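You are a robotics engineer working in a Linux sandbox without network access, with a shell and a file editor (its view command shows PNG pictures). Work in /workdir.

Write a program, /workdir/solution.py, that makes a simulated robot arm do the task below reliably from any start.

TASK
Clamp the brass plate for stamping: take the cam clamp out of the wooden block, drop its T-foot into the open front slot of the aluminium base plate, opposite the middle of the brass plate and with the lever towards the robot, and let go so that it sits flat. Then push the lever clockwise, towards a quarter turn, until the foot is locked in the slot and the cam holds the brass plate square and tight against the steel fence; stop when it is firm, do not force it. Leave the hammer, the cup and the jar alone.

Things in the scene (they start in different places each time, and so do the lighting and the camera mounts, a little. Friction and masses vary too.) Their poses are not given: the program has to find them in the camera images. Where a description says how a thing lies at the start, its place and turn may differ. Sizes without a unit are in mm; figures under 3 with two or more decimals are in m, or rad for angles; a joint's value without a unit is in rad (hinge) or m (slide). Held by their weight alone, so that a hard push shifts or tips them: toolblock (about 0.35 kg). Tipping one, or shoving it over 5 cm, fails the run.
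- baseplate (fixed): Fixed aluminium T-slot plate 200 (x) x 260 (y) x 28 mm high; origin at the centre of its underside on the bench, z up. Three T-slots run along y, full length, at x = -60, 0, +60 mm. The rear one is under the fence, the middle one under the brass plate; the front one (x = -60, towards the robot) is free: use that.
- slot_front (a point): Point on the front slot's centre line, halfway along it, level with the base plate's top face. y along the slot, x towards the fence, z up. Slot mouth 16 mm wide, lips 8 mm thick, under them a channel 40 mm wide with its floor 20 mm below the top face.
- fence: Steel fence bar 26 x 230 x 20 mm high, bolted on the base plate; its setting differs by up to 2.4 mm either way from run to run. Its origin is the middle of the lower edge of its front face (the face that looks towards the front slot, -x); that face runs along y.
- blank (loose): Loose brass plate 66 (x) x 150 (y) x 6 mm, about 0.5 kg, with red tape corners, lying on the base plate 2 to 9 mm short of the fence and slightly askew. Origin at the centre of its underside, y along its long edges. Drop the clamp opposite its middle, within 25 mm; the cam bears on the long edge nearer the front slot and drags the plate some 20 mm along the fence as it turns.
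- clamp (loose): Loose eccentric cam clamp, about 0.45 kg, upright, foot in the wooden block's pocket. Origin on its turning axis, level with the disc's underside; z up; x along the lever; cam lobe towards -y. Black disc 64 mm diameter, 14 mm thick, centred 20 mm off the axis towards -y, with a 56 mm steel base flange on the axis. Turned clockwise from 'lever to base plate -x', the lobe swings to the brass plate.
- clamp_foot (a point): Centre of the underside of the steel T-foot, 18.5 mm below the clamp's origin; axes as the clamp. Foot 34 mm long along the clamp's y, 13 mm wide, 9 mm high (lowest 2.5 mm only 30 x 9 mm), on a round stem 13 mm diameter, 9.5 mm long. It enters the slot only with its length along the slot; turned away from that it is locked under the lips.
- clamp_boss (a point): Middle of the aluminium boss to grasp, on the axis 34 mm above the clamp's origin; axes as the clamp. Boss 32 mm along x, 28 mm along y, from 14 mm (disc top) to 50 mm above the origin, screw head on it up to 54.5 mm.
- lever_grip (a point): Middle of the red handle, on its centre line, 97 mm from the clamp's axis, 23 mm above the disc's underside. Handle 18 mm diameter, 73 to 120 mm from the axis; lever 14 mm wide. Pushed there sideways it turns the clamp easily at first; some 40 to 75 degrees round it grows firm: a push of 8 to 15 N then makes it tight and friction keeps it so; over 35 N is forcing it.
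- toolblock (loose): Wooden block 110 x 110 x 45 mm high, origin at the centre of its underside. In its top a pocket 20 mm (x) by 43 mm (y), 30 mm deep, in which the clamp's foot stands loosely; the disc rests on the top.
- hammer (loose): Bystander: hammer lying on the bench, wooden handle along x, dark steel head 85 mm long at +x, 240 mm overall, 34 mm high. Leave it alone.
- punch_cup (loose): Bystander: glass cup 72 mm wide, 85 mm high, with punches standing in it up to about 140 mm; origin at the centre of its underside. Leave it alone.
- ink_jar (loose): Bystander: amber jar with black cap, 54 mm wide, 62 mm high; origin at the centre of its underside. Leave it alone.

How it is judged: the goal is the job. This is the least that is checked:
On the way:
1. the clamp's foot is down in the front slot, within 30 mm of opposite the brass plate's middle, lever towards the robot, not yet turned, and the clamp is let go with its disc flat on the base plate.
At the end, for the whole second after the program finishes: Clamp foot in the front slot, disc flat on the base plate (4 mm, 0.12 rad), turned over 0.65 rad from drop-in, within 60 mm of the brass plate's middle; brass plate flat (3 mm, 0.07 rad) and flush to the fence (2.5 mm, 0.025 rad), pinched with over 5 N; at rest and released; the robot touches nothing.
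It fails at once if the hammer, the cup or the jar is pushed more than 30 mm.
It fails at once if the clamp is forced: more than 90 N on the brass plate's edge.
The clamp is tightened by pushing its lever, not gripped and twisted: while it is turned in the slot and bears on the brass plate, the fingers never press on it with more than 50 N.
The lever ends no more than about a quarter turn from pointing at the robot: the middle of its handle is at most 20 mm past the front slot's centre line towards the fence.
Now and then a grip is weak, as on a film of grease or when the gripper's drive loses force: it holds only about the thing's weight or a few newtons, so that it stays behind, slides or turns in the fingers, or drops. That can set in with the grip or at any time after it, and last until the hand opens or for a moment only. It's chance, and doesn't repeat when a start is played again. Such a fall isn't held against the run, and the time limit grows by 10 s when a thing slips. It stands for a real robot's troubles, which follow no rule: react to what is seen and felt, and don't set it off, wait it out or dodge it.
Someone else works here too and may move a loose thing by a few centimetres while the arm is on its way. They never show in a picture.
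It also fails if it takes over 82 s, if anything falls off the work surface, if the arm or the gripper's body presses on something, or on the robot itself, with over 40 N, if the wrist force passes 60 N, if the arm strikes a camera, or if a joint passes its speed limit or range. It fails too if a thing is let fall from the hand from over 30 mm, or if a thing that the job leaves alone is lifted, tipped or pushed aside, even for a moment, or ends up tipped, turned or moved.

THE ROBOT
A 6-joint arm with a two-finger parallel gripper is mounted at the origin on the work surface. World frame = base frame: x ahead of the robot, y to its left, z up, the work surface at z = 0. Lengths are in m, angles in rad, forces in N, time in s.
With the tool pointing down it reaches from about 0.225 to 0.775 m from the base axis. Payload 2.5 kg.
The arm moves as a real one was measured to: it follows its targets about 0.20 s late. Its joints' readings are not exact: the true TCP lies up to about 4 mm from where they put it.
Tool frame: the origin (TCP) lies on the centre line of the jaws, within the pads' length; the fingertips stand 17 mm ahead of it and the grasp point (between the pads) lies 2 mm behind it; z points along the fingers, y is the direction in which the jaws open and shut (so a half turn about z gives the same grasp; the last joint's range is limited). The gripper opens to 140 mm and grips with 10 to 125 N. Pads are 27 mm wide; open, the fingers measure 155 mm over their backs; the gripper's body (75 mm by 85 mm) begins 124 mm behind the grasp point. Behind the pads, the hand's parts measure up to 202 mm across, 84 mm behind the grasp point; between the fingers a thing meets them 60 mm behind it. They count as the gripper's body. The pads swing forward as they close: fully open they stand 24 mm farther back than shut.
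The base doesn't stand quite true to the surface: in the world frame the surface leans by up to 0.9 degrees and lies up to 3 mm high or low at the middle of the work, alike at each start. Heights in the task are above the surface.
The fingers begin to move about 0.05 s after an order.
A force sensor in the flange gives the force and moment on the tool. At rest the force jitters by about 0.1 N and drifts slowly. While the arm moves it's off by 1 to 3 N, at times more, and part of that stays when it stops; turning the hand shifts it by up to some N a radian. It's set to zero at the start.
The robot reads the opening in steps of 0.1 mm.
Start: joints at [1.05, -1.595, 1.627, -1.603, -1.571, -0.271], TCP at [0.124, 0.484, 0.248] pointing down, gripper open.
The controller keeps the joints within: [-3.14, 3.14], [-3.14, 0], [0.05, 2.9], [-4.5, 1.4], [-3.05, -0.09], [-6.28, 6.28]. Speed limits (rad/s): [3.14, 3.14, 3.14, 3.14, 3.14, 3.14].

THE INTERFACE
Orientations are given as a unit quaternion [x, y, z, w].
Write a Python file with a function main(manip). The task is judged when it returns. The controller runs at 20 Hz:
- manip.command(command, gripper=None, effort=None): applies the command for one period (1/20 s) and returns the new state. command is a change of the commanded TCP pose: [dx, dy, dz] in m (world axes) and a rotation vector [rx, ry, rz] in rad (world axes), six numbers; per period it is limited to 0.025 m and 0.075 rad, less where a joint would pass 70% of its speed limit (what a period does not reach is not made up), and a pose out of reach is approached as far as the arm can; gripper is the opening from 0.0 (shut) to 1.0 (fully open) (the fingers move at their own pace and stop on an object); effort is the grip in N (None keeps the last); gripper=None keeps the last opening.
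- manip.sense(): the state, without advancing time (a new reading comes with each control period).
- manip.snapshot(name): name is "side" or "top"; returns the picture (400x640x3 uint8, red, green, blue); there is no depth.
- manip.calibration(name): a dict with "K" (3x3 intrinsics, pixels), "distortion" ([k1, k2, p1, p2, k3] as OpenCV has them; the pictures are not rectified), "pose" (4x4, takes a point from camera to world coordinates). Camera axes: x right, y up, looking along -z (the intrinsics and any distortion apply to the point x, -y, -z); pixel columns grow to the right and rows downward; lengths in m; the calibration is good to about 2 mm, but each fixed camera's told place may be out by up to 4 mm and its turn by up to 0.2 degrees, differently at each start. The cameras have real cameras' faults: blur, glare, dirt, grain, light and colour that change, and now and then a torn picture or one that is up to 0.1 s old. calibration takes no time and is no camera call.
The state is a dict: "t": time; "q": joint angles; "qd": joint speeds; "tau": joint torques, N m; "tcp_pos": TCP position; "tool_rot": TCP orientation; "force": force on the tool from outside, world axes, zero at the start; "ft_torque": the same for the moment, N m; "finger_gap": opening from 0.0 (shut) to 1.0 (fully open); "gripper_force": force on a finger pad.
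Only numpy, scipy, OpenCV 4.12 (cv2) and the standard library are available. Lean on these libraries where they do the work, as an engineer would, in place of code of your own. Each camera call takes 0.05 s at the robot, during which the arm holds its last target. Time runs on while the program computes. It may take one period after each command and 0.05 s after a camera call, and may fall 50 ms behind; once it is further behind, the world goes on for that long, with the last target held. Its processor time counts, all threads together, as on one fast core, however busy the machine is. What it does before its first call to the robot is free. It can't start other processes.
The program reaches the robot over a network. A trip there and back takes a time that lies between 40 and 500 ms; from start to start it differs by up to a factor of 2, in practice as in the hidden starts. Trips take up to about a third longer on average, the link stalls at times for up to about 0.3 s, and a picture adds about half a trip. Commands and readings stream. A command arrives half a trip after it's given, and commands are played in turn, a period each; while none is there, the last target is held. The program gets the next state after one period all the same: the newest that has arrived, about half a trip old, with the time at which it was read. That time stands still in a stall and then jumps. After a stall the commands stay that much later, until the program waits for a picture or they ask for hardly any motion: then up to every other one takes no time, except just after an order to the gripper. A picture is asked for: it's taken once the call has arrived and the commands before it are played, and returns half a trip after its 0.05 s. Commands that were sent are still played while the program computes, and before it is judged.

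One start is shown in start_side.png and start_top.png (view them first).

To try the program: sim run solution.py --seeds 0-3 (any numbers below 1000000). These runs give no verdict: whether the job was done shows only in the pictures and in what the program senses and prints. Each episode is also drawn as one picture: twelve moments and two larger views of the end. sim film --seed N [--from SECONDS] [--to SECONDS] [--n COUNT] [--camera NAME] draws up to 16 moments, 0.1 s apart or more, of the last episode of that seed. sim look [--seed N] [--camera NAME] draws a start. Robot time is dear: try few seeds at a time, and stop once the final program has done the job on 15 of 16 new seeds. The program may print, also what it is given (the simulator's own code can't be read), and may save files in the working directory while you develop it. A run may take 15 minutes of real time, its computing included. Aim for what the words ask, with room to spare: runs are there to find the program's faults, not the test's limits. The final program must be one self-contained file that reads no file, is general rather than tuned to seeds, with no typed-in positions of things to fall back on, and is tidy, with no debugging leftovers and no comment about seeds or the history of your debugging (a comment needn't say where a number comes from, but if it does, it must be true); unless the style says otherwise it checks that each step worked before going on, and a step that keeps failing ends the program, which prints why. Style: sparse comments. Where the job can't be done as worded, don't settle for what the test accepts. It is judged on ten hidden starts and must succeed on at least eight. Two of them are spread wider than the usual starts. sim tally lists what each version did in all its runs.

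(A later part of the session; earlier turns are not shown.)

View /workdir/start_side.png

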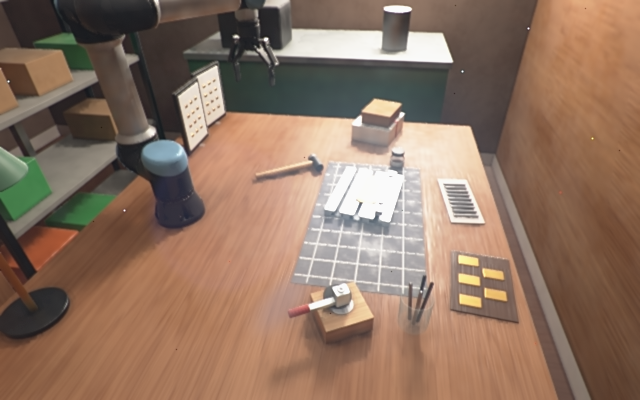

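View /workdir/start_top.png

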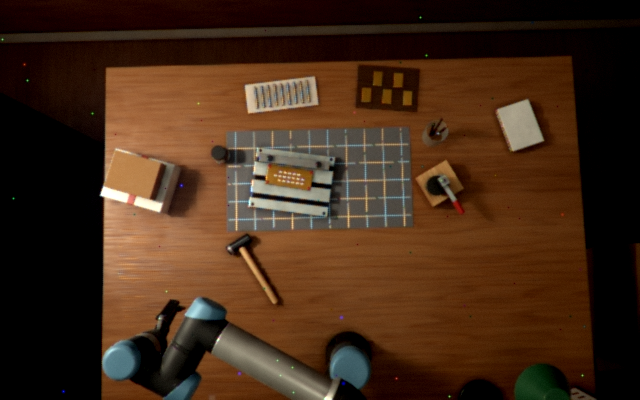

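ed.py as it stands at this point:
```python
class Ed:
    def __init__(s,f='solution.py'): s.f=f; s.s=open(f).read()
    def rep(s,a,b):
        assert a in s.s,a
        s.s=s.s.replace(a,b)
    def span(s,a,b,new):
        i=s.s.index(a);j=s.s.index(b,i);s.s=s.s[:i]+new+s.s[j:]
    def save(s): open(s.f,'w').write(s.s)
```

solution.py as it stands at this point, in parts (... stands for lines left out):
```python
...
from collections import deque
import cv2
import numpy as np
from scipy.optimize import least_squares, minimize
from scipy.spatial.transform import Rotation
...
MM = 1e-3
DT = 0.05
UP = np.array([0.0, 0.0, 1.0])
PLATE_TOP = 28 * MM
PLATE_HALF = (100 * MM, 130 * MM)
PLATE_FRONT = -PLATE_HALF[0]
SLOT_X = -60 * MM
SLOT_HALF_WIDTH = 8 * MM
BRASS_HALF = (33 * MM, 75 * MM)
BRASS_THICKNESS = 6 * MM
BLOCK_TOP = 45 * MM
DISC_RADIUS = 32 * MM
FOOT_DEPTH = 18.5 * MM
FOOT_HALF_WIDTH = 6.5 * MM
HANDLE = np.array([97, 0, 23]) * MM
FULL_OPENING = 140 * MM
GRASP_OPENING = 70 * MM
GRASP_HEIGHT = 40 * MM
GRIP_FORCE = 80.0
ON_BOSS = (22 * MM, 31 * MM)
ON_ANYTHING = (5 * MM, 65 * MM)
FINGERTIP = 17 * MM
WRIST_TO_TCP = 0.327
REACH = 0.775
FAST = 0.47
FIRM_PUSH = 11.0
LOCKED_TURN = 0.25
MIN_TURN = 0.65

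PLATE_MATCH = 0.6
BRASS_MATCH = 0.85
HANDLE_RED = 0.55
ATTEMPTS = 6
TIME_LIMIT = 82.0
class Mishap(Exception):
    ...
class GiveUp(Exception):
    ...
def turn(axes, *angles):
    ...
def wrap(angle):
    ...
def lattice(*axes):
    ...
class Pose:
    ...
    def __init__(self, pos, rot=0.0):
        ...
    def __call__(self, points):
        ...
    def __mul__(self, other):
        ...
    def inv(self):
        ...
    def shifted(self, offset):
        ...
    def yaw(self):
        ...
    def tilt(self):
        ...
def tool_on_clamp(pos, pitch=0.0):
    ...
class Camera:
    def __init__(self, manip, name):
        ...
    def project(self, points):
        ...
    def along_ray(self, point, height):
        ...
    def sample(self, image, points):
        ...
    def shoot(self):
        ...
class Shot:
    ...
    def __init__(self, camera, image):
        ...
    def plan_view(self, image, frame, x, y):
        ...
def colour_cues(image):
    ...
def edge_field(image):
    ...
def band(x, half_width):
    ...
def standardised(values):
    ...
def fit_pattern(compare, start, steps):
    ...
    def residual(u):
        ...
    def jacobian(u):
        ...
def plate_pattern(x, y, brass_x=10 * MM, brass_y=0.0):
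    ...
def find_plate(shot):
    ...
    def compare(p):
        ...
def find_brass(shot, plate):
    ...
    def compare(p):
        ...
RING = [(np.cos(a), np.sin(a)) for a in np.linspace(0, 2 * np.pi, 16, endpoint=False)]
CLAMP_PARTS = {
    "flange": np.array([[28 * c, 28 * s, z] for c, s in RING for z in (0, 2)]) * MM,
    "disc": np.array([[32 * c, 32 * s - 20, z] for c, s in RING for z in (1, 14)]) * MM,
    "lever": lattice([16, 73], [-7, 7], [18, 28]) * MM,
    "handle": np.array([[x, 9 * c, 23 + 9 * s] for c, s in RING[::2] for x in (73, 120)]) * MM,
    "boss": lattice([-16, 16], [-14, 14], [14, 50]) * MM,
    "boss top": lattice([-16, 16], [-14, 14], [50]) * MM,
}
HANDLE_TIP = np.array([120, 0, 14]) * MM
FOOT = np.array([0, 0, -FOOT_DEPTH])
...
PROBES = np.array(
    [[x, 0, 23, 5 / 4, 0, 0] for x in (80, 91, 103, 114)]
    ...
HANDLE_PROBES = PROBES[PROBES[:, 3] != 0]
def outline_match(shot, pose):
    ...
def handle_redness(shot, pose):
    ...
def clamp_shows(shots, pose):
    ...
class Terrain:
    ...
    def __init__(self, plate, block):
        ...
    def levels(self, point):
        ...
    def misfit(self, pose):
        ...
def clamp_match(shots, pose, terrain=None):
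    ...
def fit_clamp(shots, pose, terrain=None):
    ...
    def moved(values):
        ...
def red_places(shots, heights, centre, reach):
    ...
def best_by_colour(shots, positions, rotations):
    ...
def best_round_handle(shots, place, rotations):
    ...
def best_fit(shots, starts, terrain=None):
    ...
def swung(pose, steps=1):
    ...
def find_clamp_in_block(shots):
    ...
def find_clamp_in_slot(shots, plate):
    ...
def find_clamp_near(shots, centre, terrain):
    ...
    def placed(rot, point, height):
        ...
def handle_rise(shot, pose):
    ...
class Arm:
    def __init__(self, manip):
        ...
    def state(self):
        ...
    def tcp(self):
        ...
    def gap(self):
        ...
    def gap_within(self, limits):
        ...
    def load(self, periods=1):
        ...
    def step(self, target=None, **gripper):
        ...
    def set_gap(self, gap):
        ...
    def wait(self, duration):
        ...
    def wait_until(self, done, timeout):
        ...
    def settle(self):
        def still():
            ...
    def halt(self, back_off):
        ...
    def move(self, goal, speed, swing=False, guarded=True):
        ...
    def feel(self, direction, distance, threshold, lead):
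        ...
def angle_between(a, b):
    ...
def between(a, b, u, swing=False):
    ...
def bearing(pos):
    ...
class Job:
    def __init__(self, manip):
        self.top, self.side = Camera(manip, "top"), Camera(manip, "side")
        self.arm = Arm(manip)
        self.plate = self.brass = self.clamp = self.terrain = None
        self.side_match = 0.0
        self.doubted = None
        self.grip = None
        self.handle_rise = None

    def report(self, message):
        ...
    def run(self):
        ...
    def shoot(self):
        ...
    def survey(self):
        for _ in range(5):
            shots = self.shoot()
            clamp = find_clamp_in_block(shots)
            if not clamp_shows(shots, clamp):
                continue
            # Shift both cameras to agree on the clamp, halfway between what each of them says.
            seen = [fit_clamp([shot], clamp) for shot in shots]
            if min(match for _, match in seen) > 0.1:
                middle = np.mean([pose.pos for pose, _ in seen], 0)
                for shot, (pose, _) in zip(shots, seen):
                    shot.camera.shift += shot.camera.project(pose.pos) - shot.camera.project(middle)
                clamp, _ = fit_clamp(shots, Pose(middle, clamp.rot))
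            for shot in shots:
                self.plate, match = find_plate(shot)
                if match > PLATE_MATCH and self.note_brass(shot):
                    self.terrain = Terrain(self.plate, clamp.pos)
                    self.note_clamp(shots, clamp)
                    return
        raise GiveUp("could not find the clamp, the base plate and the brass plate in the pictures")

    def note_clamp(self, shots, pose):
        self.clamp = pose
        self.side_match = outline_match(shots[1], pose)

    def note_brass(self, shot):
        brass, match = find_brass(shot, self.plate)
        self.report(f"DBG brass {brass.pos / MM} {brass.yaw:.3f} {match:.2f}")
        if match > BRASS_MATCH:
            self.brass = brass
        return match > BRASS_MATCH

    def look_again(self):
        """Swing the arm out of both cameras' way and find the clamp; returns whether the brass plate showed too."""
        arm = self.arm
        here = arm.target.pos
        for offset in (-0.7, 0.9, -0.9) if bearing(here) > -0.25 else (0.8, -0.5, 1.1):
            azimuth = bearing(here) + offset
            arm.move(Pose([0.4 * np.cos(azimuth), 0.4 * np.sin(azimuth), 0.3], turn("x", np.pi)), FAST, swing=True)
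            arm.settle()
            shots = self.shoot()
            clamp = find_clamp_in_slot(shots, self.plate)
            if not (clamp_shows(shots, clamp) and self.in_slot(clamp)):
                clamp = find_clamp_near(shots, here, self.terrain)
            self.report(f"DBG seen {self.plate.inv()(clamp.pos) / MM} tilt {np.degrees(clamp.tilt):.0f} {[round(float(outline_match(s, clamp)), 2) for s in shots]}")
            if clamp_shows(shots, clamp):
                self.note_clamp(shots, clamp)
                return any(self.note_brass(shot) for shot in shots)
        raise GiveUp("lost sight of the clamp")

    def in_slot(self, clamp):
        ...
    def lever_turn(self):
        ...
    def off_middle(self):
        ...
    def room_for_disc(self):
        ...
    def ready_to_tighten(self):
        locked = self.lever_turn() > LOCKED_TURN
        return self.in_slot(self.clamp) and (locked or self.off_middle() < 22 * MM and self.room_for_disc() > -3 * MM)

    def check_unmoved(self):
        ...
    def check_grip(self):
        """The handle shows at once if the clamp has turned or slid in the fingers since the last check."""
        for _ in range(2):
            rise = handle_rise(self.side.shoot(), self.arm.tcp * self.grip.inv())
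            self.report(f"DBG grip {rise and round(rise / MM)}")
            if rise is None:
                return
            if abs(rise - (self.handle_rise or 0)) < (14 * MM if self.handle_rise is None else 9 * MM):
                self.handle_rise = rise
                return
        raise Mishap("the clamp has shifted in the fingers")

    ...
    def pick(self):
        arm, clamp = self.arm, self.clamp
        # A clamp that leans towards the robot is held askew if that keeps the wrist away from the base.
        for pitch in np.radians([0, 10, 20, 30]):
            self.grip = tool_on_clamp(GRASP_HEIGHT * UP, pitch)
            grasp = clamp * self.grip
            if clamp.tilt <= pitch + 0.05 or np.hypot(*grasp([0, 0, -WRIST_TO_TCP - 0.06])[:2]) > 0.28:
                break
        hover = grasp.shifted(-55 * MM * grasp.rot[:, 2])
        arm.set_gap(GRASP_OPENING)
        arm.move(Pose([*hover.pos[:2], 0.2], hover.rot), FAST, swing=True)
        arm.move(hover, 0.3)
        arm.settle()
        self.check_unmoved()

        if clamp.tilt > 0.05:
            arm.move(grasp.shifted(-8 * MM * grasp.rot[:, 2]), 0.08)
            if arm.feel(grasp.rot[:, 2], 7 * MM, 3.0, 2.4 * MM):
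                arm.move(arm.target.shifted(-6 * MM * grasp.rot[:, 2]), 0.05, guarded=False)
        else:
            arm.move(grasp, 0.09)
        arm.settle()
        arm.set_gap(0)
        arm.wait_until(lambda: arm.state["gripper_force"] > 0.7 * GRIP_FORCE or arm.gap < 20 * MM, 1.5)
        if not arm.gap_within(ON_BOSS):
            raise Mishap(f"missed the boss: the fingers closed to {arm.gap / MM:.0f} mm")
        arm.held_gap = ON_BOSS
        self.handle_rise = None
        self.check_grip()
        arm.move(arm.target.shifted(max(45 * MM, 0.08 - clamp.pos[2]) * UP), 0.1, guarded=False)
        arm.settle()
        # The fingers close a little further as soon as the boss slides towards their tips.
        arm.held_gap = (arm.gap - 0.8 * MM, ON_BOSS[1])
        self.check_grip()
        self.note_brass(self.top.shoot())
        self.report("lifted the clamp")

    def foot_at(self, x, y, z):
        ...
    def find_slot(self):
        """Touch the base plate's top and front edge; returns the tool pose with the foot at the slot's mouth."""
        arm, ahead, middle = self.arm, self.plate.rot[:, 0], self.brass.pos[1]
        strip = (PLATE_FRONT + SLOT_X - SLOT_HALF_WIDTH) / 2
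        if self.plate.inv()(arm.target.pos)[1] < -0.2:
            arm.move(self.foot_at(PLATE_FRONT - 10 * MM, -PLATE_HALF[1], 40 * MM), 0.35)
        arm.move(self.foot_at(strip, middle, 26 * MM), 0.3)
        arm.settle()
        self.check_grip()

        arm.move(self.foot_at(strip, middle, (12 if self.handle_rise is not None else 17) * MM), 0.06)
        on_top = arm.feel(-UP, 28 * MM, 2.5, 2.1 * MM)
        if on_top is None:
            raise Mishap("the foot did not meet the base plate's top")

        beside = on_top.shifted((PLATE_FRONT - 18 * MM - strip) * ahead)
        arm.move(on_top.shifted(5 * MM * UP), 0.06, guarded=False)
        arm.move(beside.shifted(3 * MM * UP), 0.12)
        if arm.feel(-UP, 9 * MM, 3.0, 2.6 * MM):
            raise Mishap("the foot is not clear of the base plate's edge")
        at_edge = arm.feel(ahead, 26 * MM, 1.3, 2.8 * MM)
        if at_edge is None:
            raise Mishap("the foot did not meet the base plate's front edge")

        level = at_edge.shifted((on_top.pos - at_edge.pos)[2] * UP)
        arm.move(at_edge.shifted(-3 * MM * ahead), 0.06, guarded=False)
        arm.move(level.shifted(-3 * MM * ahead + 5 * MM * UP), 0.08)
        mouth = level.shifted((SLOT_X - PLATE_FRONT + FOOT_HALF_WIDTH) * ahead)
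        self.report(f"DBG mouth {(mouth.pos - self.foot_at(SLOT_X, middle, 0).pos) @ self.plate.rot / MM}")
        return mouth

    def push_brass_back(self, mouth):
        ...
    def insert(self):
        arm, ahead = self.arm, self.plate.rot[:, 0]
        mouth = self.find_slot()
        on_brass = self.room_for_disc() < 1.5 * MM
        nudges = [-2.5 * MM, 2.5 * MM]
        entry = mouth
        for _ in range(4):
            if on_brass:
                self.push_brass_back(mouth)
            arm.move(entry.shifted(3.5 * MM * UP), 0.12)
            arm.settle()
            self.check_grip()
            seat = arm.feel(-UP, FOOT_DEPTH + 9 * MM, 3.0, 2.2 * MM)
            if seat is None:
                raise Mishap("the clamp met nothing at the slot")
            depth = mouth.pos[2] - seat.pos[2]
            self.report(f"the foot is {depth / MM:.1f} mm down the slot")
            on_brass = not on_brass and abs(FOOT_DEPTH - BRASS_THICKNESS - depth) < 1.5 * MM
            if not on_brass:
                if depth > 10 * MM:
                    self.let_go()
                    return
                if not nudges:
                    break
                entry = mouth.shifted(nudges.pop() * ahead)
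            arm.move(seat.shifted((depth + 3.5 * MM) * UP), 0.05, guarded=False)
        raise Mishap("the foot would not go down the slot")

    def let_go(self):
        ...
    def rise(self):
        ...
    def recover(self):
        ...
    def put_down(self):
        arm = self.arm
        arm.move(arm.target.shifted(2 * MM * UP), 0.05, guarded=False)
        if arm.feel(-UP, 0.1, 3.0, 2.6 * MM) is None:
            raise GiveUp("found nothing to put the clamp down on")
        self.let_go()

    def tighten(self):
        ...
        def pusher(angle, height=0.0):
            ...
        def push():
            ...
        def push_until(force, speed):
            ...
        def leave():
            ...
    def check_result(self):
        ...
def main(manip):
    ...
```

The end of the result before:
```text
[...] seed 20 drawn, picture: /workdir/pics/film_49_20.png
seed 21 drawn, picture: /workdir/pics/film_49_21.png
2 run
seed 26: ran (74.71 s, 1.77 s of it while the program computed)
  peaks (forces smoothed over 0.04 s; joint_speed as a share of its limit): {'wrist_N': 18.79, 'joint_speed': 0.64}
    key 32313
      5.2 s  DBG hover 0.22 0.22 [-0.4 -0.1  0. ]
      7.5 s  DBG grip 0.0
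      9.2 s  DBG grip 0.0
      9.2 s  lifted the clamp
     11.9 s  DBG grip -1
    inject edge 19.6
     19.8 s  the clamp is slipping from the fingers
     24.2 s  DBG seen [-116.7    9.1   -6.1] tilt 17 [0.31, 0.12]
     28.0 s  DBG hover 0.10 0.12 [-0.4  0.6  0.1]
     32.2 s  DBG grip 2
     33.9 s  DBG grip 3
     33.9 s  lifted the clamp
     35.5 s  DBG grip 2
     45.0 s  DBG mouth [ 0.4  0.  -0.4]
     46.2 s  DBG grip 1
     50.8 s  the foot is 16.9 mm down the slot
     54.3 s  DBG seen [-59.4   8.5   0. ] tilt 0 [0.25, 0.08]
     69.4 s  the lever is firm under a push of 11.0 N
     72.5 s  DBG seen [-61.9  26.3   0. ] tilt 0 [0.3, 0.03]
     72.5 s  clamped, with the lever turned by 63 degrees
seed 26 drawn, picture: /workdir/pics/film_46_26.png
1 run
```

```bash
cd /workdir; python3 - <<'E'
from ed import Ed
e=Ed()
e.rep("LOCKED_TURN = 0.25","LOCKED_TURN = 0.1")
e.rep("FIRM_PUSH = 11.0","TOUCH = 3.5\nSIDE_TOUCH = 1.3\nFIRM_PUSH = 11.0")
e.rep("7 * MM, 3.0, 2.4 * MM):","7 * MM, TOUCH, 2.4 * MM) is not None:")
e.rep("28 * MM, 2.5,","28 * MM, TOUCH,")
e.rep("9 * MM, 3.0, 2.6 * MM):","9 * MM, TOUCH, 2.6 * MM) is not None:")
e.rep("26 * MM, 1.3,","26 * MM, SIDE_TOUCH,")
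e.rep("9 * MM, 3.0, 2.2","9 * MM, TOUCH, 2.2")
e.rep("0.1, 3.0, 2.6","0.1, TOUCH, 2.6")
e.rep("self.off_middle() < 22 * MM and self.room_for_disc() > -3 * MM)","well_placed)")
e.rep("        locked = self.lever_turn() > LOCKED_TURN\n","        locked = self.lever_turn() > LOCKED_TURN\n        well_placed = self.off_middle() < 24 * MM and self.room_for_disc() > -3 * MM\n")
e.span("    def note_brass","    def look_again",'''    def note_brass(self, shots, least=BRASS_MATCH):
        for shot in shots:
            brass, match = find_brass(shot, self.plate)
            if match > least:
                self.brass = brass
                return True
        return False

''')
e.rep("if match > PLATE_MATCH and self.note_brass(shot):","if match > PLATE_MATCH and (self.note_brass(shots) or self.note_brass(shots, PLATE_MATCH)):")
e.rep("return any(self.note_brass(shot) for shot in shots)","return self.note_brass(shots)")
e.rep("self.note_brass(self.top.shoot())","self.note_brass([self.top.shoot()])")
e.save()
E
cat > inj.py <<'E'
MODES={29949:'turn',31707:'mouth',29291:'shift'}
def INJECT(s,n,k):
    M=s.mem; mode=MODES[s.key]
    if 'find_slot' in n: M['fs']=M.get('fs',0)+1
    if 'insert' in n and 'find_slot' not in n: M['in']=M.get('in',0)+1
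    hit={'turn':M.get('fs')==18,'mouth':M.get('in')==11}.get(mode)
    if hit and 't0' not in M: M['t0']=len(s.log); print('inject',mode,round(s.log[-1]['t'],1))
    if 't0' in M:
        d=len(s.log)-M['t0']
        if mode=='turn':
            if d<12: return dict(gripper=(28.3/140 if d%2==0 else 0.))
        elif d==0: return dict(gripper=33/140)
        elif d==5: return dict(gripper=0.)
    return k
ATTEMPTS=4
_cg=Job.check_grip
def _check(j):
    s=j.arm.manip; s.mem['cg']=s.mem.get('cg',0)+1
    if MODES[s.key]=='shift' and s.mem['cg']==2: j.handle_rise+=.02
    _cg(j)
Job.check_grip=_check
E
cat solution.py wrap.py inj.py > devi.py; for s in 25-25 30-30 20-20; do sim run devi.py --seeds $s | grep -v -E "printed|DBG brass" & done; wait
```

```text
seed 30: ran (66.65 s, 1.39 s of it while the program computed)
  peaks (forces smoothed over 0.04 s; joint_speed as a share of its limit): {'wrist_N': 22.16, 'joint_speed': 0.64}
    key 29949
      5.8 s  DBG hover 0.26 0.29 [ 0.2 -0.2  0. ]
      8.0 s  DBG grip 1
      9.6 s  DBG grip 4
      9.6 s  lifted the clamp
    inject turn 10.8
     11.6 s  the clamp is slipping from the fingers
     19.6 s  DBG seen [-122.3  -88.4   -5.3] tilt 16 [0.32, 0.2]
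     23.1 s  DBG hover 0.19 0.20 [ 0.7  0.3 -0. ]
     26.8 s  DBG grip 3
     28.5 s  DBG grip 3
     28.5 s  lifted the clamp
     30.2 s  DBG grip 4
     39.2 s  DBG mouth [1.3 0.  1.7]
     40.8 s  DBG grip 4
     45.0 s  the foot is 17.9 mm down the slot
     48.1 s  DBG seen [-60.   -7.8   0. ] tilt 0 [0.25, 0.19]
     61.7 s  the lever is firm under a push of 11.1 N
     64.7 s  DBG seen [-62.1   8.3   0. ] tilt 0 [0.25, 0.15]
     64.7 s  clamped, with the lever turned by 60 degrees
seed 30 drawn, picture: /workdir/pics/film_50_30.png
1 run
seed 25: ran (69.84 s, 1.47 s of it while the program computed)
  peaks (forces smoothed over 0.04 s; joint_speed as a share of its limit): {'wrist_N': 22.19, 'joint_speed': 0.58}
    key 29291
      5.0 s  DBG hover 0.24 0.26 [-0.   0.5  0. ]
      7.4 s  DBG grip 5
      9.3 s  DBG grip 7
      9.3 s  DBG grip 7
      9.3 s  the clamp has shifted in the fingers
     23.1 s  DBG seen [ -51.1 -334.9   17. ] tilt 0 [0.33, 0.26]
     27.1 s  DBG hover 0.24 0.26 [0. 0. 0.]
     29.4 s  DBG grip 6
     31.1 s  DBG grip 6
     31.1 s  lifted the clamp
     34.2 s  DBG grip 8
     44.5 s  DBG mouth [3.6 0.  2.9]
     45.8 s  DBG grip 7
     50.7 s  the foot is 18.1 mm down the slot
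     53.9 s  DBG seen [-59.5  26.5   0. ] tilt 0 [0.27, 0.15]
     64.6 s  the lever is firm under a push of 11.3 N
     67.8 s  DBG seen [-62.   31.7   0. ] tilt 0 [0.26, 0.13]
     67.8 s  clamped, with the lever turned by 44 degrees
seed 25 drawn, picture: /workdir/pics/film_52_25.png
1 run
seed 20: ran (76.0 s, 1.62 s of it while the program computed)
  peaks (forces smoothed over 0.04 s; joint_speed as a share of its limit): {'wrist_N': 19.54, 'joint_speed': 0.6}
    key 31707
      5.3 s  DBG hover 0.26 0.28 [0.1 0.3 0. ]
      7.9 s  DBG grip -1
      9.4 s  DBG grip 0.0
      9.4 s  lifted the clamp
     12.0 s  DBG grip -1
     22.1 s  DBG mouth [ 2.5 -0.   1.9]
    inject mouth 22.6
     22.9 s  the clamp is slipping from the fingers
     26.2 s  DBG seen [-91.  -22.7  14.9] tilt 28 [0.23, 0.16]
     30.0 s  DBG hover 0.16 0.16 [-0.7  0.4  0. ]
     34.4 s  DBG grip 1
     36.2 s  DBG grip 1
     36.2 s  lifted the clamp
     37.9 s  DBG grip 1
     48.5 s  DBG mouth [-1.   0.  -3.6]
     49.9 s  DBG grip 1
     54.8 s  the foot is 18.0 mm down the slot
     58.0 s  DBG seen [-60.4 -22.9   0. ] tilt 0 [0.26, 0.16]
     70.8 s  the lever is firm under a push of 11.8 N
     73.9 s  DBG seen [-61.3  -9.9   0. ] tilt 0 [0.3, 0.11]
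     73.9 s  clamped, with the lever turned by 52 degrees
seed 20 drawn, picture: /workdir/pics/film_51_20.png
1 run
```

```bash
cd /workdir; cp solution.py with_dbg.py; sed -i '/DBG/d' solution.py
python3 - <<'E'
from ed import Ed
e=Ed()
e.rep('''        mouth = level.shifted((SLOT_X - PLATE_FRONT + FOOT_HALF_WIDTH) * ahead)
        return mouth''','''        return level.shifted((SLOT_X - PLATE_FRONT + FOOT_HALF_WIDTH) * ahead)''')
e.rep("self.handle_rise","self.last_rise")
e.save()
E
awk 'length>120{print FILENAME": "FNR}' solution.py; sed -n '1,60p;/^# Motion/,$p' solution.py
```

```bash
cd /workdir; sim run solution.py --seeds 100-107 | grep -v -E "printed"
```

```text
"""Take the cam clamp from its block, drop it into the front T-slot and push its lever until it is firm.

The cameras give the rough places; the slot is then found by touching the base plate with the clamp's foot.
"""
from collections import deque

import cv2
import numpy as np
from scipy.optimize import least_squares, minimize
from scipy.spatial.transform import Rotation

cv2.setNumThreads(1)

MM = 1e-3
DT = 0.05
UP = np.array([0.0, 0.0, 1.0])

PLATE_TOP = 28 * MM
PLATE_HALF = (100 * MM, 130 * MM)
PLATE_FRONT = -PLATE_HALF[0]
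SLOT_X = -60 * MM
SLOT_HALF_WIDTH = 8 * MM
BRASS_HALF = (33 * MM, 75 * MM)
BRASS_THICKNESS = 6 * MM
BLOCK_TOP = 45 * MM
DISC_RADIUS = 32 * MM
FOOT_DEPTH = 18.5 * MM
FOOT_HALF_WIDTH = 6.5 * MM
HANDLE = np.array([97, 0, 23]) * MM

FULL_OPENING = 140 * MM
GRASP_OPENING = 70 * MM
GRASP_HEIGHT = 40 * MM
GRIP_FORCE = 80.0
ON_BOSS = (22 * MM, 31 * MM)
ON_ANYTHING = (5 * MM, 65 * MM)
FINGERTIP = 17 * MM
WRIST_TO_TCP = 0.327
REACH = 0.775
FAST = 0.47
TOUCH = 3.5
SIDE_TOUCH = 1.3
FIRM_PUSH = 11.0
LOCKED_TURN = 0.1
MIN_TURN = 0.65

PLATE_MATCH = 0.6
BRASS_MATCH = 0.85
HANDLE_RED = 0.55
ATTEMPTS = 6
TIME_LIMIT = 82.0


class Mishap(Exception):
    """A step did not work; the job goes on from a fresh look."""


class GiveUp(Exception):
    """The job cannot go on."""

# Motion

class Arm:
    def __init__(self, manip):
        self.manip = manip
        self.history = deque([manip.sense()], maxlen=3)
        self.target = self.tcp
        self.held_gap = None
        self.usual_load = np.zeros(3)

    @property
    def state(self):
        return self.history[-1]

    @property
    def tcp(self):
        return Pose(self.state["tcp_pos"], Rotation.from_quat(self.state["tool_rot"]).as_matrix())

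    @property
    def gap(self):
        return self.state["finger_gap"] * FULL_OPENING

    def gap_within(self, limits):
        return limits[0] < self.gap < limits[1]

    def load(self, periods=1):
        """Force on the fingertips; sideways it comes from the moment, which drifts far less."""
        recent = list(self.history)[-periods:]
        axis = self.target.rot[:, 2]
        force = np.mean([s["force"] for s in recent], 0)
        moment = np.mean([s["ft_torque"] for s in recent], 0)
        return axis * (force @ axis) + np.cross(moment, axis) / WRIST_TO_TCP

    def step(self, target=None, **gripper):
        target = target or self.target
        spin = Rotation.from_matrix(target.rot @ self.target.rot.T).as_rotvec()
        self.history.append(self.manip.command(np.r_[target.pos - self.target.pos, spin], **gripper))
        self.target = target
        self.usual_load += np.clip(self.load() - self.usual_load, -0.2, 0.2)
        if self.held_gap and not self.gap_within(self.held_gap):
            self.held_gap = None
            raise Mishap("the clamp is slipping from the fingers")

    def set_gap(self, gap):
        self.step(gripper=gap / FULL_OPENING, effort=GRIP_FORCE)

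    def wait(self, duration):
        for _ in range(round(duration / DT)):
            self.step()

    def wait_until(self, done, timeout):
        for _ in range(round(timeout / DT)):
            self.step()
            if done():
                return True
        return False

    def settle(self):
        def still():
            earlier = self.history[0]
            return (self.state["t"] > earlier["t"]
                    and np.linalg.norm(self.state["tcp_pos"] - earlier["tcp_pos"]) < 0.3 * MM
                    and np.linalg.norm(self.state["tcp_pos"] - self.target.pos) < 1.5 * MM)

        if not self.wait_until(still, 2.0):
            self.target = self.tcp
            raise Mishap("the arm did not reach its target")

    def halt(self, back_off):
        """Return to where the arm was last read, taking back the motion that is still on its way."""
        goal = self.tcp.shifted(back_off)
        start = self.target
        periods = int(max(np.linalg.norm(goal.pos - start.pos) / 0.015, angle_between(start, goal) / 0.05)) + 1
        for i in range(periods):
            self.step(between(start, goal, (i + 1) / periods))

    def move(self, goal, speed, swing=False, guarded=True):
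        """A smooth move, straight or swinging round the base, that stops if the hand meets something."""
        start = self.target
        path = [between(start, goal, u, swing).pos for u in np.linspace(0, 1, 7)]
        length = np.linalg.norm(np.diff(path, axis=0), axis=1).sum()
        duration = max(np.pi / 2 * length / speed, np.pi / 2 * angle_between(start, goal) / 1.2,
                       np.pi * np.sqrt(length / 3), 0.25)
        periods = int(np.ceil(duration / DT))
        for i in range(1, periods + 1):
            self.step(between(start, goal, 0.5 - 0.5 * np.cos(np.pi * i / periods), swing))
            travel = self.target.pos - self.tcp.pos
            travel /= np.linalg.norm(travel) + MM
            if guarded and (self.usual_load - self.load()) @ travel > 9:
                self.halt(-3 * MM * travel)
                raise Mishap("the hand met something on its way")

    def feel(self, direction, distance, threshold, lead):
        """Creep along until the hand meets something; returns the target pose at the contact, or None.

        The target never runs more than lead ahead of the arm, which caps the force however late the link is.
        """
        self.settle()
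        zero, start, origin = self.load(3), self.target, self.tcp.pos
        sent = 0.0
        for _ in range(round((distance / (lead / 0.8) + 2) / DT)):
            gone = (self.tcp.pos - origin) @ direction
            if (zero - self.load()) @ direction > threshold:
                self.step(start.shifted(gone * direction))
                return self.target
            if gone > distance:
                break
            sent = max(sent, min(sent + lead / 6, gone + lead))
            self.step(start.shifted(sent * direction))
        return None


def angle_between(a, b):
    return Rotation.from_matrix(b.rot @ a.rot.T).magnitude()


def between(a, b, u, swing=False):
    spin = Rotation.from_matrix(b.rot @ a.rot.T).as_rotvec()
    pos = a.pos + u * (b.pos - a.pos)
    if swing:
        radius = np.interp(u, [0, 1], [np.hypot(*a.pos[:2]), np.hypot(*b.pos[:2])])
        azimuth = np.interp(u, [0, 1], [bearing(a.pos), bearing(b.pos)])
        pos[:2] = radius * np.cos(azimuth), radius * np.sin(azimuth)
    return Pose(pos, Rotation.from_rotvec(u * spin).as_matrix() @ a.rot)


def bearing(pos):
    return np.arctan2(pos[1], pos[0])


# The job

class Job:
    def __init__(self, manip):
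        self.top, self.side = Camera(manip, "top"), Camera(manip, "side")
        self.arm = Arm(manip)
        self.plate = self.brass = self.clamp = self.terrain = None
        self.side_match = 0.0
        self.doubted = None
        self.grip = None
        self.last_rise = None

    def report(self, message):
        print(f"{self.arm.state['t']:5.1f} s  {message}")

    def run(self):
        self.survey()
        for _ in range(ATTEMPTS):
            try:
                if not self.ready_to_tighten():
                    self.pick()
                    self.insert()
                    self.look_again()
                    if not self.ready_to_tighten():
                        raise Mishap("the clamp does not sit in the slot opposite the brass plate")
                self.tighten()
                self.check_result()
                return
            except Mishap as mishap:
                self.report(mishap)
            self.recover()
        raise GiveUp(f"the job still fails after {ATTEMPTS} attempts")

    # Looking

    def shoot(self):
        return [self.top.shoot(), self.side.shoot()]

    def survey(self):
        for _ in range(5):
            shots = self.shoot()
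            clamp = find_clamp_in_block(shots)
            if not clamp_shows(shots, clamp):
                continue
            # Shift both cameras to agree on the clamp, halfway between what each of them says.
            seen = [fit_clamp([shot], clamp) for shot in shots]
            if min(match for _, match in seen) > 0.1:
                middle = np.mean([pose.pos for pose, _ in seen], 0)
                for shot, (pose, _) in zip(shots, seen):
                    shot.camera.shift += shot.camera.project(pose.pos) - shot.camera.project(middle)
                clamp, _ = fit_clamp(shots, Pose(middle, clamp.rot))
            for shot in shots:
                self.plate, match = find_plate(shot)
                if match > PLATE_MATCH and (self.note_brass(shots) or self.note_brass(shots, PLATE_MATCH)):
                    self.terrain = Terrain(self.plate, clamp.pos)
                    self.note_clamp(shots, clamp)
                    return
        raise GiveUp("could not find the clamp, the base plate and the brass plate in the pictures")

    def note_clamp(self, shots, pose):
        self.clamp = pose
        self.side_match = outline_match(shots[1], pose)

    def note_brass(self, shots, least=BRASS_MATCH):
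        for shot in shots:
            brass, match = find_brass(shot, self.plate)
            if match > least:
                self.brass = brass
                return True
        return False

    def look_again(self):
        """Swing the arm out of both cameras' way and find the clamp; returns whether the brass plate showed too."""
        arm = self.arm
        here = arm.target.pos
        for offset in (-0.7, 0.9, -0.9) if bearing(here) > -0.25 else (0.8, -0.5, 1.1):
            azimuth = bearing(here) + offset
            arm.move(Pose([0.4 * np.cos(azimuth), 0.4 * np.sin(azimuth), 0.3], turn("x", np.pi)), FAST, swing=True)
            arm.settle()
            shots = self.shoot()
            clamp = find_clamp_in_slot(shots, self.plate)
            if not (clamp_shows(shots, clamp) and self.in_slot(clamp)):
                clamp = find_clamp_near(shots, here, self.terrain)
            if clamp_shows(shots, clamp):
                self.note_clamp(shots, clamp)
                return self.note_brass(shots)
        raise GiveUp("lost sight of the clamp")

    def in_slot(self, clamp):
        x, _, z = self.plate.inv()(clamp.pos)
        return clamp.tilt < 0.05 and abs(z) < 4 * MM and abs(x - SLOT_X) < 9 * MM

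    def lever_turn(self):
        return -wrap(self.clamp.yaw - self.plate.yaw - np.pi)

    def off_middle(self):
        return abs(self.plate.inv()(self.clamp.pos)[1] - self.brass.pos[1])

    def room_for_disc(self):
        """Gap between the brass plate's edge and the disc of a clamp that is dropped in opposite its middle."""
        return min(self.brass([-BRASS_HALF[0], y, 0])[0] for y in (0, 30 * MM)) - SLOT_X - DISC_RADIUS

    def ready_to_tighten(self):
        locked = self.lever_turn() > LOCKED_TURN
        well_placed = self.off_middle() < 24 * MM and self.room_for_disc() > -3 * MM
        return self.in_slot(self.clamp) and (locked or well_placed)

    def check_unmoved(self):
        if self.doubted is not None and np.linalg.norm(self.doubted.pos - self.clamp.pos) < 5 * MM:
            return
        if self.side_match > 0.1:
            seen, match = fit_clamp([self.side.shoot()], self.clamp)
            moved = match < 0.65 * self.side_match or np.linalg.norm(seen.pos - self.clamp.pos) > 7 * MM
        else:
            moved = self.clamp.tilt == 0 and handle_redness(self.top.shoot(), self.clamp) < HANDLE_RED
        if moved:
            self.doubted = self.clamp
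            raise Mishap("the clamp does not seem to be where it was")

    def check_grip(self):
        """The handle shows at once if the clamp has turned or slid in the fingers since the last check."""
        for _ in range(2):
            rise = handle_rise(self.side.shoot(), self.arm.tcp * self.grip.inv())
            if rise is None:
                return
            if abs(rise - (self.last_rise or 0)) < (14 * MM if self.last_rise is None else 9 * MM):
                self.last_rise = rise
                return
        raise Mishap("the clamp has shifted in the fingers")

    # Handling

    def pick(self):
        arm, clamp = self.arm, self.clamp
        # A clamp that leans towards the robot is held askew if that keeps the wrist away from the base.
        for pitch in np.radians([0, 10, 20, 30]):
            self.grip = tool_on_clamp(GRASP_HEIGHT * UP, pitch)
            grasp = clamp * self.grip
            if clamp.tilt <= pitch + 0.05 or np.hypot(*grasp([0, 0, -WRIST_TO_TCP - 0.06])[:2]) > 0.28:
                break
        hover = grasp.shifted(-55 * MM * grasp.rot[:, 2])
        arm.set_gap(GRASP_OPENING)
        arm.move(Pose([*hover.pos[:2], 0.2], hover.rot), FAST, swing=True)
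        arm.move(hover, 0.3)
        arm.settle()
        self.check_unmoved()

        if clamp.tilt > 0.05:
            arm.move(grasp.shifted(-8 * MM * grasp.rot[:, 2]), 0.08)
            if arm.feel(grasp.rot[:, 2], 7 * MM, TOUCH, 2.4 * MM) is not None:
                arm.move(arm.target.shifted(-6 * MM * grasp.rot[:, 2]), 0.05, guarded=False)
        else:
            arm.move(grasp, 0.09)
        arm.settle()
        arm.set_gap(0)
        arm.wait_until(lambda: arm.state["gripper_force"] > 0.7 * GRIP_FORCE or arm.gap < 20 * MM, 1.5)
        if not arm.gap_within(ON_BOSS):
            raise Mishap(f"missed the boss: the fingers closed to {arm.gap / MM:.0f} mm")
        arm.held_gap = ON_BOSS
        self.last_rise = None
        self.check_grip()
        arm.move(arm.target.shifted(max(45 * MM, 0.08 - clamp.pos[2]) * UP), 0.1, guarded=False)
        arm.settle()
        # The fingers close a little further as soon as the boss slides towards their tips.
        arm.held_gap = (arm.gap - 0.8 * MM, ON_BOSS[1])
        self.check_grip()
        self.note_brass([self.top.shoot()])
        self.report("lifted the clamp")

    def foot_at(self, x, y, z):
        """Tool pose that puts the foot at a point of the base plate, with the lever towards the robot."""
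        return self.plate * Pose([x, y, z + FOOT_DEPTH], np.pi) * self.grip

    def find_slot(self):
        """Touch the base plate's top and front edge; returns the tool pose with the foot at the slot's mouth."""
        arm, ahead, middle = self.arm, self.plate.rot[:, 0], self.brass.pos[1]
        strip = (PLATE_FRONT + SLOT_X - SLOT_HALF_WIDTH) / 2
        if self.plate.inv()(arm.target.pos)[1] < -0.2:
            arm.move(self.foot_at(PLATE_FRONT - 10 * MM, -PLATE_HALF[1], 40 * MM), 0.35)
        arm.move(self.foot_at(strip, middle, 26 * MM), 0.3)
        arm.settle()
        self.check_grip()

        arm.move(self.foot_at(strip, middle, (12 if self.last_rise is not None else 17) * MM), 0.06)
        on_top = arm.feel(-UP, 28 * MM, TOUCH, 2.1 * MM)
        if on_top is None:
            raise Mishap("the foot did not meet the base plate's top")

        beside = on_top.shifted((PLATE_FRONT - 18 * MM - strip) * ahead)
        arm.move(on_top.shifted(5 * MM * UP), 0.06, guarded=False)
        arm.move(beside.shifted(3 * MM * UP), 0.12)
        if arm.feel(-UP, 9 * MM, TOUCH, 2.6 * MM) is not None:
            raise Mishap("the foot is not clear of the base plate's edge")
        at_edge = arm.feel(ahead, 26 * MM, SIDE_TOUCH, 2.8 * MM)
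        if at_edge is None:
            raise Mishap("the foot did not meet the base plate's front edge")

        level = at_edge.shifted((on_top.pos - at_edge.pos)[2] * UP)
        arm.move(at_edge.shifted(-3 * MM * ahead), 0.06, guarded=False)
        arm.move(level.shifted(-3 * MM * ahead + 5 * MM * UP), 0.08)
        return level.shifted((SLOT_X - PLATE_FRONT + FOOT_HALF_WIDTH) * ahead)

    def push_brass_back(self, mouth):
        """Slide the brass plate towards the fence with the clamp's foot, to make room for the disc."""
        arm, ahead = self.arm, self.plate.rot[:, 0]
        self.report("the brass plate is in the disc's way: pushing it back")
        skimming = mouth.shifted(1.5 * MM * UP)
        arm.move(skimming.shifted(min(0, self.room_for_disc() + 10 * MM) * ahead), 0.08)
        arm.move(skimming.shifted((DISC_RADIUS + 7 * MM - FOOT_HALF_WIDTH) * ahead), 0.035)
        arm.settle()

    def insert(self):
        arm, ahead = self.arm, self.plate.rot[:, 0]
        mouth = self.find_slot()
        on_brass = self.room_for_disc() < 1.5 * MM
        nudges = [-2.5 * MM, 2.5 * MM]
        entry = mouth
        for _ in range(4):
            if on_brass:
                self.push_brass_back(mouth)
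            arm.move(entry.shifted(3.5 * MM * UP), 0.12)
            arm.settle()
            self.check_grip()
            seat = arm.feel(-UP, FOOT_DEPTH + 9 * MM, TOUCH, 2.2 * MM)
            if seat is None:
                raise Mishap("the clamp met nothing at the slot")
            depth = mouth.pos[2] - seat.pos[2]
            self.report(f"the foot is {depth / MM:.1f} mm down the slot")
            on_brass = not on_brass and abs(FOOT_DEPTH - BRASS_THICKNESS - depth) < 1.5 * MM
            if not on_brass:
                if depth > 10 * MM:
                    self.let_go()
                    return
                if not nudges:
                    break
                entry = mouth.shifted(nudges.pop() * ahead)
            arm.move(seat.shifted((depth + 3.5 * MM) * UP), 0.05, guarded=False)
        raise Mishap("the foot would not go down the slot")

    def let_go(self):
        arm = self.arm
        arm.held_gap = None
        arm.wait(0.2)
        arm.set_gap(GRASP_OPENING)
        if not arm.wait_until(lambda: arm.gap > GRASP_OPENING - 5 * MM, 2.5):
            raise GiveUp("the fingers do not open")
        self.rise()

    def rise(self):
        arm = self.arm
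        back = -arm.target.rot[:, 2]
        if arm.target.pos[2] < 0.17:
            arm.move(arm.target.shifted((0.17 - arm.target.pos[2]) / back[2] * back), 0.3, guarded=False)

    def recover(self):
        """Put down whatever is still in the fingers, get clear and look again."""
        arm = self.arm
        for _ in range(3):
            try:
                arm.held_gap = None
                arm.wait(0.4)
                if arm.gap_within(ON_ANYTHING):
                    arm.held_gap = ON_ANYTHING
                    self.put_down()
                elif arm.gap > ON_ANYTHING[0]:
                    self.let_go()
                self.rise()
                self.look_again()
                return
            except Mishap as mishap:
                self.report(mishap)
        raise GiveUp("could not get the arm clear")

    def put_down(self):
        arm = self.arm
        arm.move(arm.target.shifted(2 * MM * UP), 0.05, guarded=False)
        if arm.feel(-UP, 0.1, TOUCH, 2.6 * MM) is None:
            raise GiveUp("found nothing to put the clamp down on")
        self.let_go()

    def tighten(self):
        arm = self.arm
        start = self.lever_turn()
        along = self.plate.inv()(self.clamp.pos)[1]

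        def pusher(angle, height=0.0):
            """The shut fingers against the handle. The cam rolls along the brass plate, and the clamp with it."""
            rolled = 18 * MM * (np.clip(angle, 0, 1) - np.clip(start, 0, 1))
            clamp = self.plate * Pose([SLOT_X, along + rolled, 0], np.pi - angle)
            return clamp * tool_on_clamp([HANDLE[0], 16.5 * MM, 12 * MM + FINGERTIP + height])

        def push():
            return (arm.load() - zero) @ arm.target.rot[:, 1]

        def push_until(force, speed):
            nonlocal angle
            for _ in range(round(25 / DT)):
                if push() > force:
                    return
                if angle > np.pi / 2:
                    break
                lead = (arm.tcp.pos - arm.target.pos) @ arm.target.rot[:, 1]
                if lead < max(0.45 * speed(), 3 * MM):
                    angle += speed() * DT / HANDLE[0]
                arm.step(pusher(angle))
            leave()
            raise GiveUp("the lever did not grow firm within a quarter turn")

        def leave():
            arm.move(pusher(angle - 0.15), 0.06, guarded=False)
            self.rise()

        angle = start - 0.22
        arm.set_gap(0)
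        arm.move(pusher(angle, 0.06), FAST)
        arm.move(pusher(angle), 0.12)
        arm.settle()
        zero = arm.load(3)

        free_speed = 35 * MM if start < LOCKED_TURN else 10 * MM
        push_until(FIRM_PUSH / 2, lambda: np.interp(angle, [0.35, 0.55], [free_speed, 10 * MM]))
        # Take back the travel still on its way, then creep up to the firm push.
        angle = min(angle - np.arange(0, 0.2, 0.002), key=lambda a: np.linalg.norm(pusher(a - 0.01).pos - arm.tcp.pos))
        arm.step(pusher(angle))
        arm.wait(0.4)
        push_until(FIRM_PUSH, lambda: np.interp(push(), [4, FIRM_PUSH], [4 * MM, 1 * MM]))
        arm.wait(0.5)
        self.report(f"the lever is firm under a push of {push():.1f} N")
        leave()

    def check_result(self):
        if self.arm.state["t"] > TIME_LIMIT - 7:
            self.report("no time is left for a last look")
            return
        brass_shows = self.look_again()
        turned = self.lever_turn()
        if not self.in_slot(self.clamp):
            raise GiveUp("the lever was firm, but the clamp does not look seated in the slot")
        if turned < MIN_TURN:
            raise Mishap(f"the lever stopped after only {np.degrees(turned):.0f} degrees")
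        if not brass_shows:
            self.report("the brass plate could not be made out in the last look")
        elif abs(self.brass.yaw) > 0.06 or self.off_middle() > 55 * MM:
            raise GiveUp("the lever is firm, but the brass plate does not look square in front of the cam")
        self.report(f"clamped, with the lever turned by {np.degrees(turned):.0f} degrees")


def main(manip):
    job = Job(manip)
    try:
        job.run()
    except GiveUp as reason:
        job.report(f"stopped: {reason}")
```

```text
seed 100: ran (51.58 s, 0.73 s of it while the program computed)
  peaks (forces smoothed over 0.04 s; joint_speed as a share of its limit): {'wrist_N': 18.69, 'joint_speed': 0.58}
      9.5 s  lifted the clamp
     27.4 s  the foot is 18.5 mm down the slot
     46.4 s  the lever is firm under a push of 11.1 N
     49.8 s  clamped, with the lever turned by 68 degrees
seed 101: ran (47.93 s, 0.67 s of it while the program computed)
  peaks (forces smoothed over 0.04 s; joint_speed as a share of its limit): {'wrist_N': 17.41, 'joint_speed': 0.54}
      9.2 s  lifted the clamp
     27.8 s  the foot is 18.3 mm down the slot
     42.7 s  the lever is firm under a push of 11.7 N
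     45.9 s  clamped, with the lever turned by 50 degrees
seed 102: ran (53.96 s, 0.73 s of it while the program computed)
  peaks (forces smoothed over 0.04 s; joint_speed as a share of its limit): {'wrist_N': 18.21, 'joint_speed': 0.65}
     10.4 s  lifted the clamp
     31.1 s  the foot is 18.4 mm down the slot
     48.8 s  the lever is firm under a push of 11.7 N
     51.9 s  clamped, with the lever turned by 59 degrees
seed 103: ran (48.18 s, 0.68 s of it while the program computed)
  peaks (forces smoothed over 0.04 s; joint_speed as a share of its limit): {'wrist_N': 26.87, 'joint_speed': 0.66}
      9.6 s  lifted the clamp
     26.4 s  the foot is 17.9 mm down the slot
     43.4 s  the lever is firm under a push of 11.0 N
     46.4 s  clamped, with the lever turned by 64 degrees
seed 104: ran (48.55 s, 0.61 s of it while the program computed)
  peaks (forces smoothed over 0.04 s; joint_speed as a share of its limit): {'wrist_N': 26.64, 'joint_speed': 0.6}
      9.2 s  lifted the clamp
     28.1 s  the foot is 18.3 mm down the slot
     43.5 s  the lever is firm under a push of 11.0 N
     46.6 s  clamped, with the lever turned by 52 degrees
seed 105: ran (46.29 s, 0.47 s of it while the program computed)
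  peaks (forces smoothed over 0.04 s; joint_speed as a share of its limit): {'wrist_N': 27.32, 'joint_speed': 0.62}
      9.0 s  lifted the clamp
     26.9 s  the foot is 18.5 mm down the slot
     41.5 s  the lever is firm under a push of 11.4 N
     44.4 s  clamped, with the lever turned by 52 degrees
seed 106: ran (52.32 s, 0.48 s of it while the program computed)
  peaks (forces smoothed over 0.04 s; joint_speed as a share of its limit): {'wrist_N': 17.02, 'joint_speed': 0.63}
      8.7 s  lifted the clamp
     20.3 s  the brass plate is in the disc's way: pushing it back
     28.7 s  the foot is 18.4 mm down the slot
     47.4 s  the lever is firm under a push of 11.1 N
     50.5 s  clamped, with the lever turned by 67 degrees
seed 107: ran (49.77 s, 0.62 s of it while the program computed)
  peaks (forces smoothed over 0.04 s; joint_speed as a share of its limit): {'wrist_N': 19.63, 'joint_speed': 0.56}
      9.2 s  lifted the clamp
     27.9 s  the foot is 18.4 mm down the slot
     44.7 s  the lever is firm under a push of 11.1 N
     47.8 s  clamped, with the lever turned by 55 degrees
seed 100 drawn, picture: /workdir/pics/film_60_100.png
seed 101 drawn, picture: /workdir/pics/film_60_101.png
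seed 102 drawn, picture: /workdir/pics/film_60_102.png
seed 103 drawn, picture: /workdir/pics/film_60_103.png
seed 104 drawn, picture: /workdir/pics/film_60_104.png
seed 105 drawn, picture: /workdir/pics/film_60_105.png
seed 106 drawn, picture: /workdir/pics/film_60_106.png
seed 107 drawn, picture: /workdir/pics/film_60_107.png
8 run
```

View /workdir/pics/film_60_106.png

```bash
cd /workdir; sim run solution.py --seeds 108-115 | grep -v -E "printed"
```

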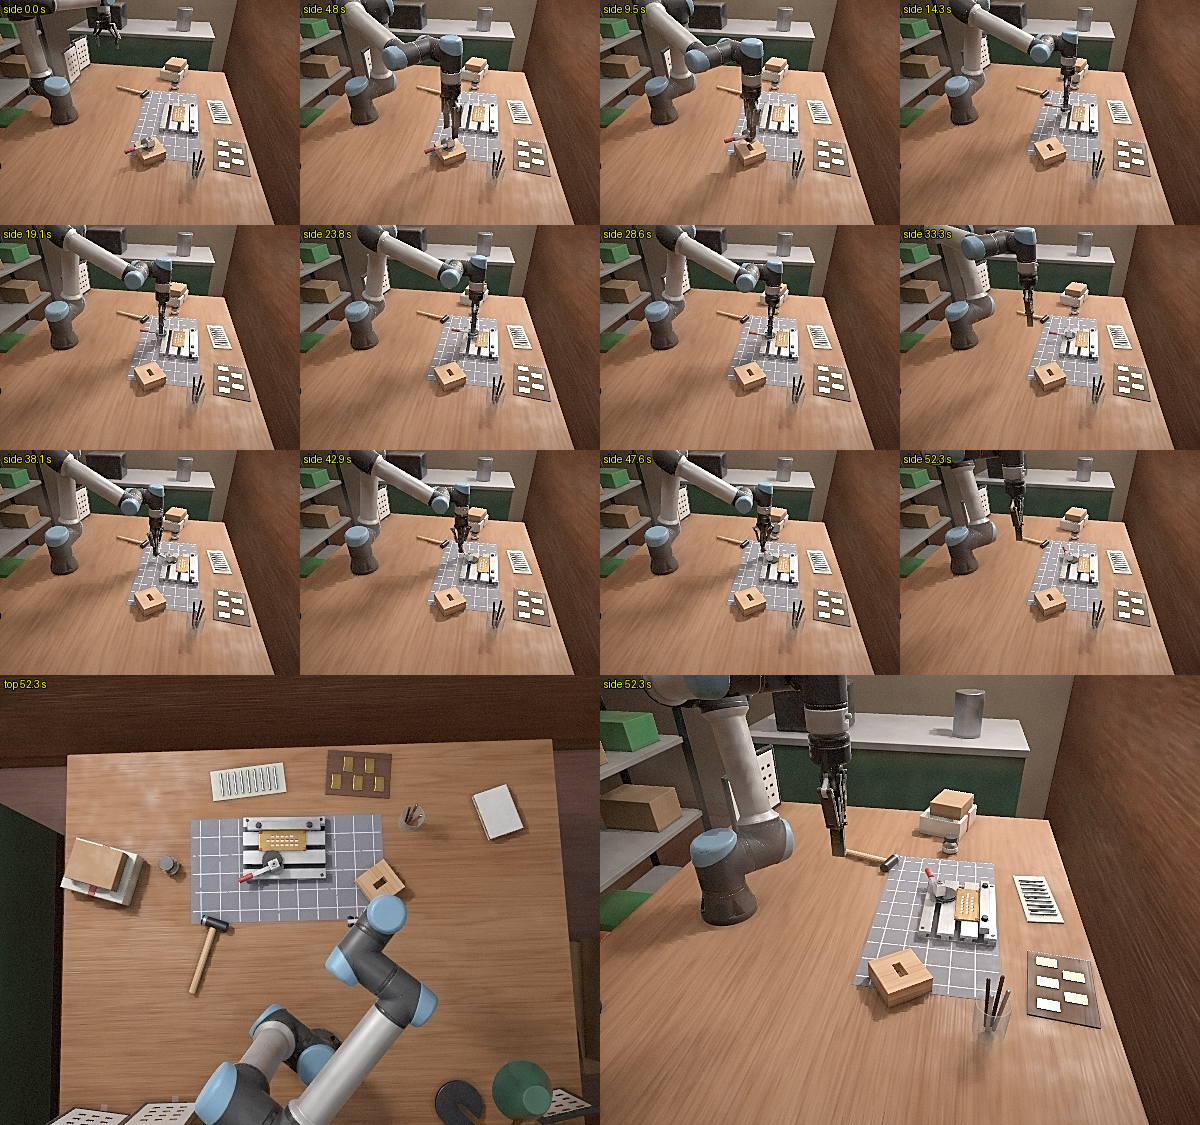

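```text
seed 108: ran (51.43 s, 0.95 s of it while the program computed)
  peaks (forces smoothed over 0.04 s; joint_speed as a share of its limit): {'wrist_N': 23.6, 'joint_speed': 0.6}
     10.6 s  lifted the clamp
     30.7 s  the foot is 18.5 mm down the slot
     46.3 s  the lever is firm under a push of 10.9 N
     49.3 s  clamped, with the lever turned by 49 degrees
seed 109: ran (53.35 s, 0.68 s of it while the program computed)
  peaks (forces smoothed over 0.04 s; joint_speed as a share of its limit): {'wrist_N': 37.44, 'joint_speed': 0.61}
     10.2 s  lifted the clamp
     30.4 s  the foot is 18.5 mm down the slot
     48.0 s  the lever is firm under a push of 11.7 N
     51.2 s  clamped, with the lever turned by 57 degrees
seed 110: ran (51.1 s, 0.87 s of it while the program computed)
  peaks (forces smoothed over 0.04 s; joint_speed as a share of its limit): {'wrist_N': 20.09, 'joint_speed': 0.59}
     10.1 s  lifted the clamp
     30.1 s  the foot is 18.4 mm down the slot
     46.1 s  the lever is firm under a push of 11.6 N
     49.0 s  clamped, with the lever turned by 50 degrees
seed 111: ran (49.85 s, 0.63 s of it while the program computed)
  peaks (forces smoothed over 0.04 s; joint_speed as a share of its limit): {'wrist_N': 26.85, 'joint_speed': 0.64}
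      9.5 s  lifted the clamp
     28.2 s  the foot is 18.3 mm down the slot
     44.8 s  the lever is firm under a push of 11.6 N
     47.9 s  clamped, with the lever turned by 60 degrees
seed 112: ran (46.24 s, 0.56 s of it while the program computed)
  peaks (forces smoothed over 0.04 s; joint_speed as a share of its limit): {'wrist_N': 13.79, 'joint_speed': 0.6}
      8.6 s  lifted the clamp
     27.1 s  the foot is 18.5 mm down the slot
     41.2 s  the lever is firm under a push of 11.4 N
     44.4 s  clamped, with the lever turned by 46 degrees
seed 113: ran (50.27 s, 0.69 s of it while the program computed)
  peaks (forces smoothed over 0.04 s; joint_speed as a share of its limit): {'wrist_N': 23.2, 'joint_speed': 0.57}
      9.5 s  lifted the clamp
     29.1 s  the foot is 18.4 mm down the slot
     45.0 s  the lever is firm under a push of 11.5 N
     48.1 s  clamped, with the lever turned by 53 degrees
seed 114: ran (55.63 s, 1.41 s of it while the program computed)
  peaks (forces smoothed over 0.04 s; joint_speed as a share of its limit): {'wrist_N': 26.29, 'joint_speed': 0.66}
      5.2 s  the clamp does not seem to be where it was
     15.9 s  lifted the clamp
     34.7 s  the foot is 18.5 mm down the slot
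     50.8 s  the lever is firm under a push of 11.9 N
     53.6 s  clamped, with the lever turned by 56 degrees
seed 115: ran (48.93 s, 0.49 s of it while the program computed)
  peaks (forces smoothed over 0.04 s; joint_speed as a share of its limit): {'wrist_N': 24.82, 'joint_speed': 0.5}
      9.6 s  lifted the clamp
     29.8 s  the foot is 18.5 mm down the slot
     43.9 s  the lever is firm under a push of 10.9 N
     46.9 s  clamped, with the lever turned by 44 degrees
seed 108 drawn, picture: /workdir/pics/film_68_108.png
seed 109 drawn, picture: /workdir/pics/film_68_109.png
seed 110 drawn, picture: /workdir/pics/film_68_110.png
seed 111 drawn, picture: /workdir/pics/film_68_111.png
seed 112 drawn, picture: /workdir/pics/film_68_112.png
seed 113 drawn, picture: /workdir/pics/film_68_113.png
seed 114 drawn, picture: /workdir/pics/film_68_114.png
seed 115 drawn, picture: /workdir/pics/film_68_115.png
8 run
```

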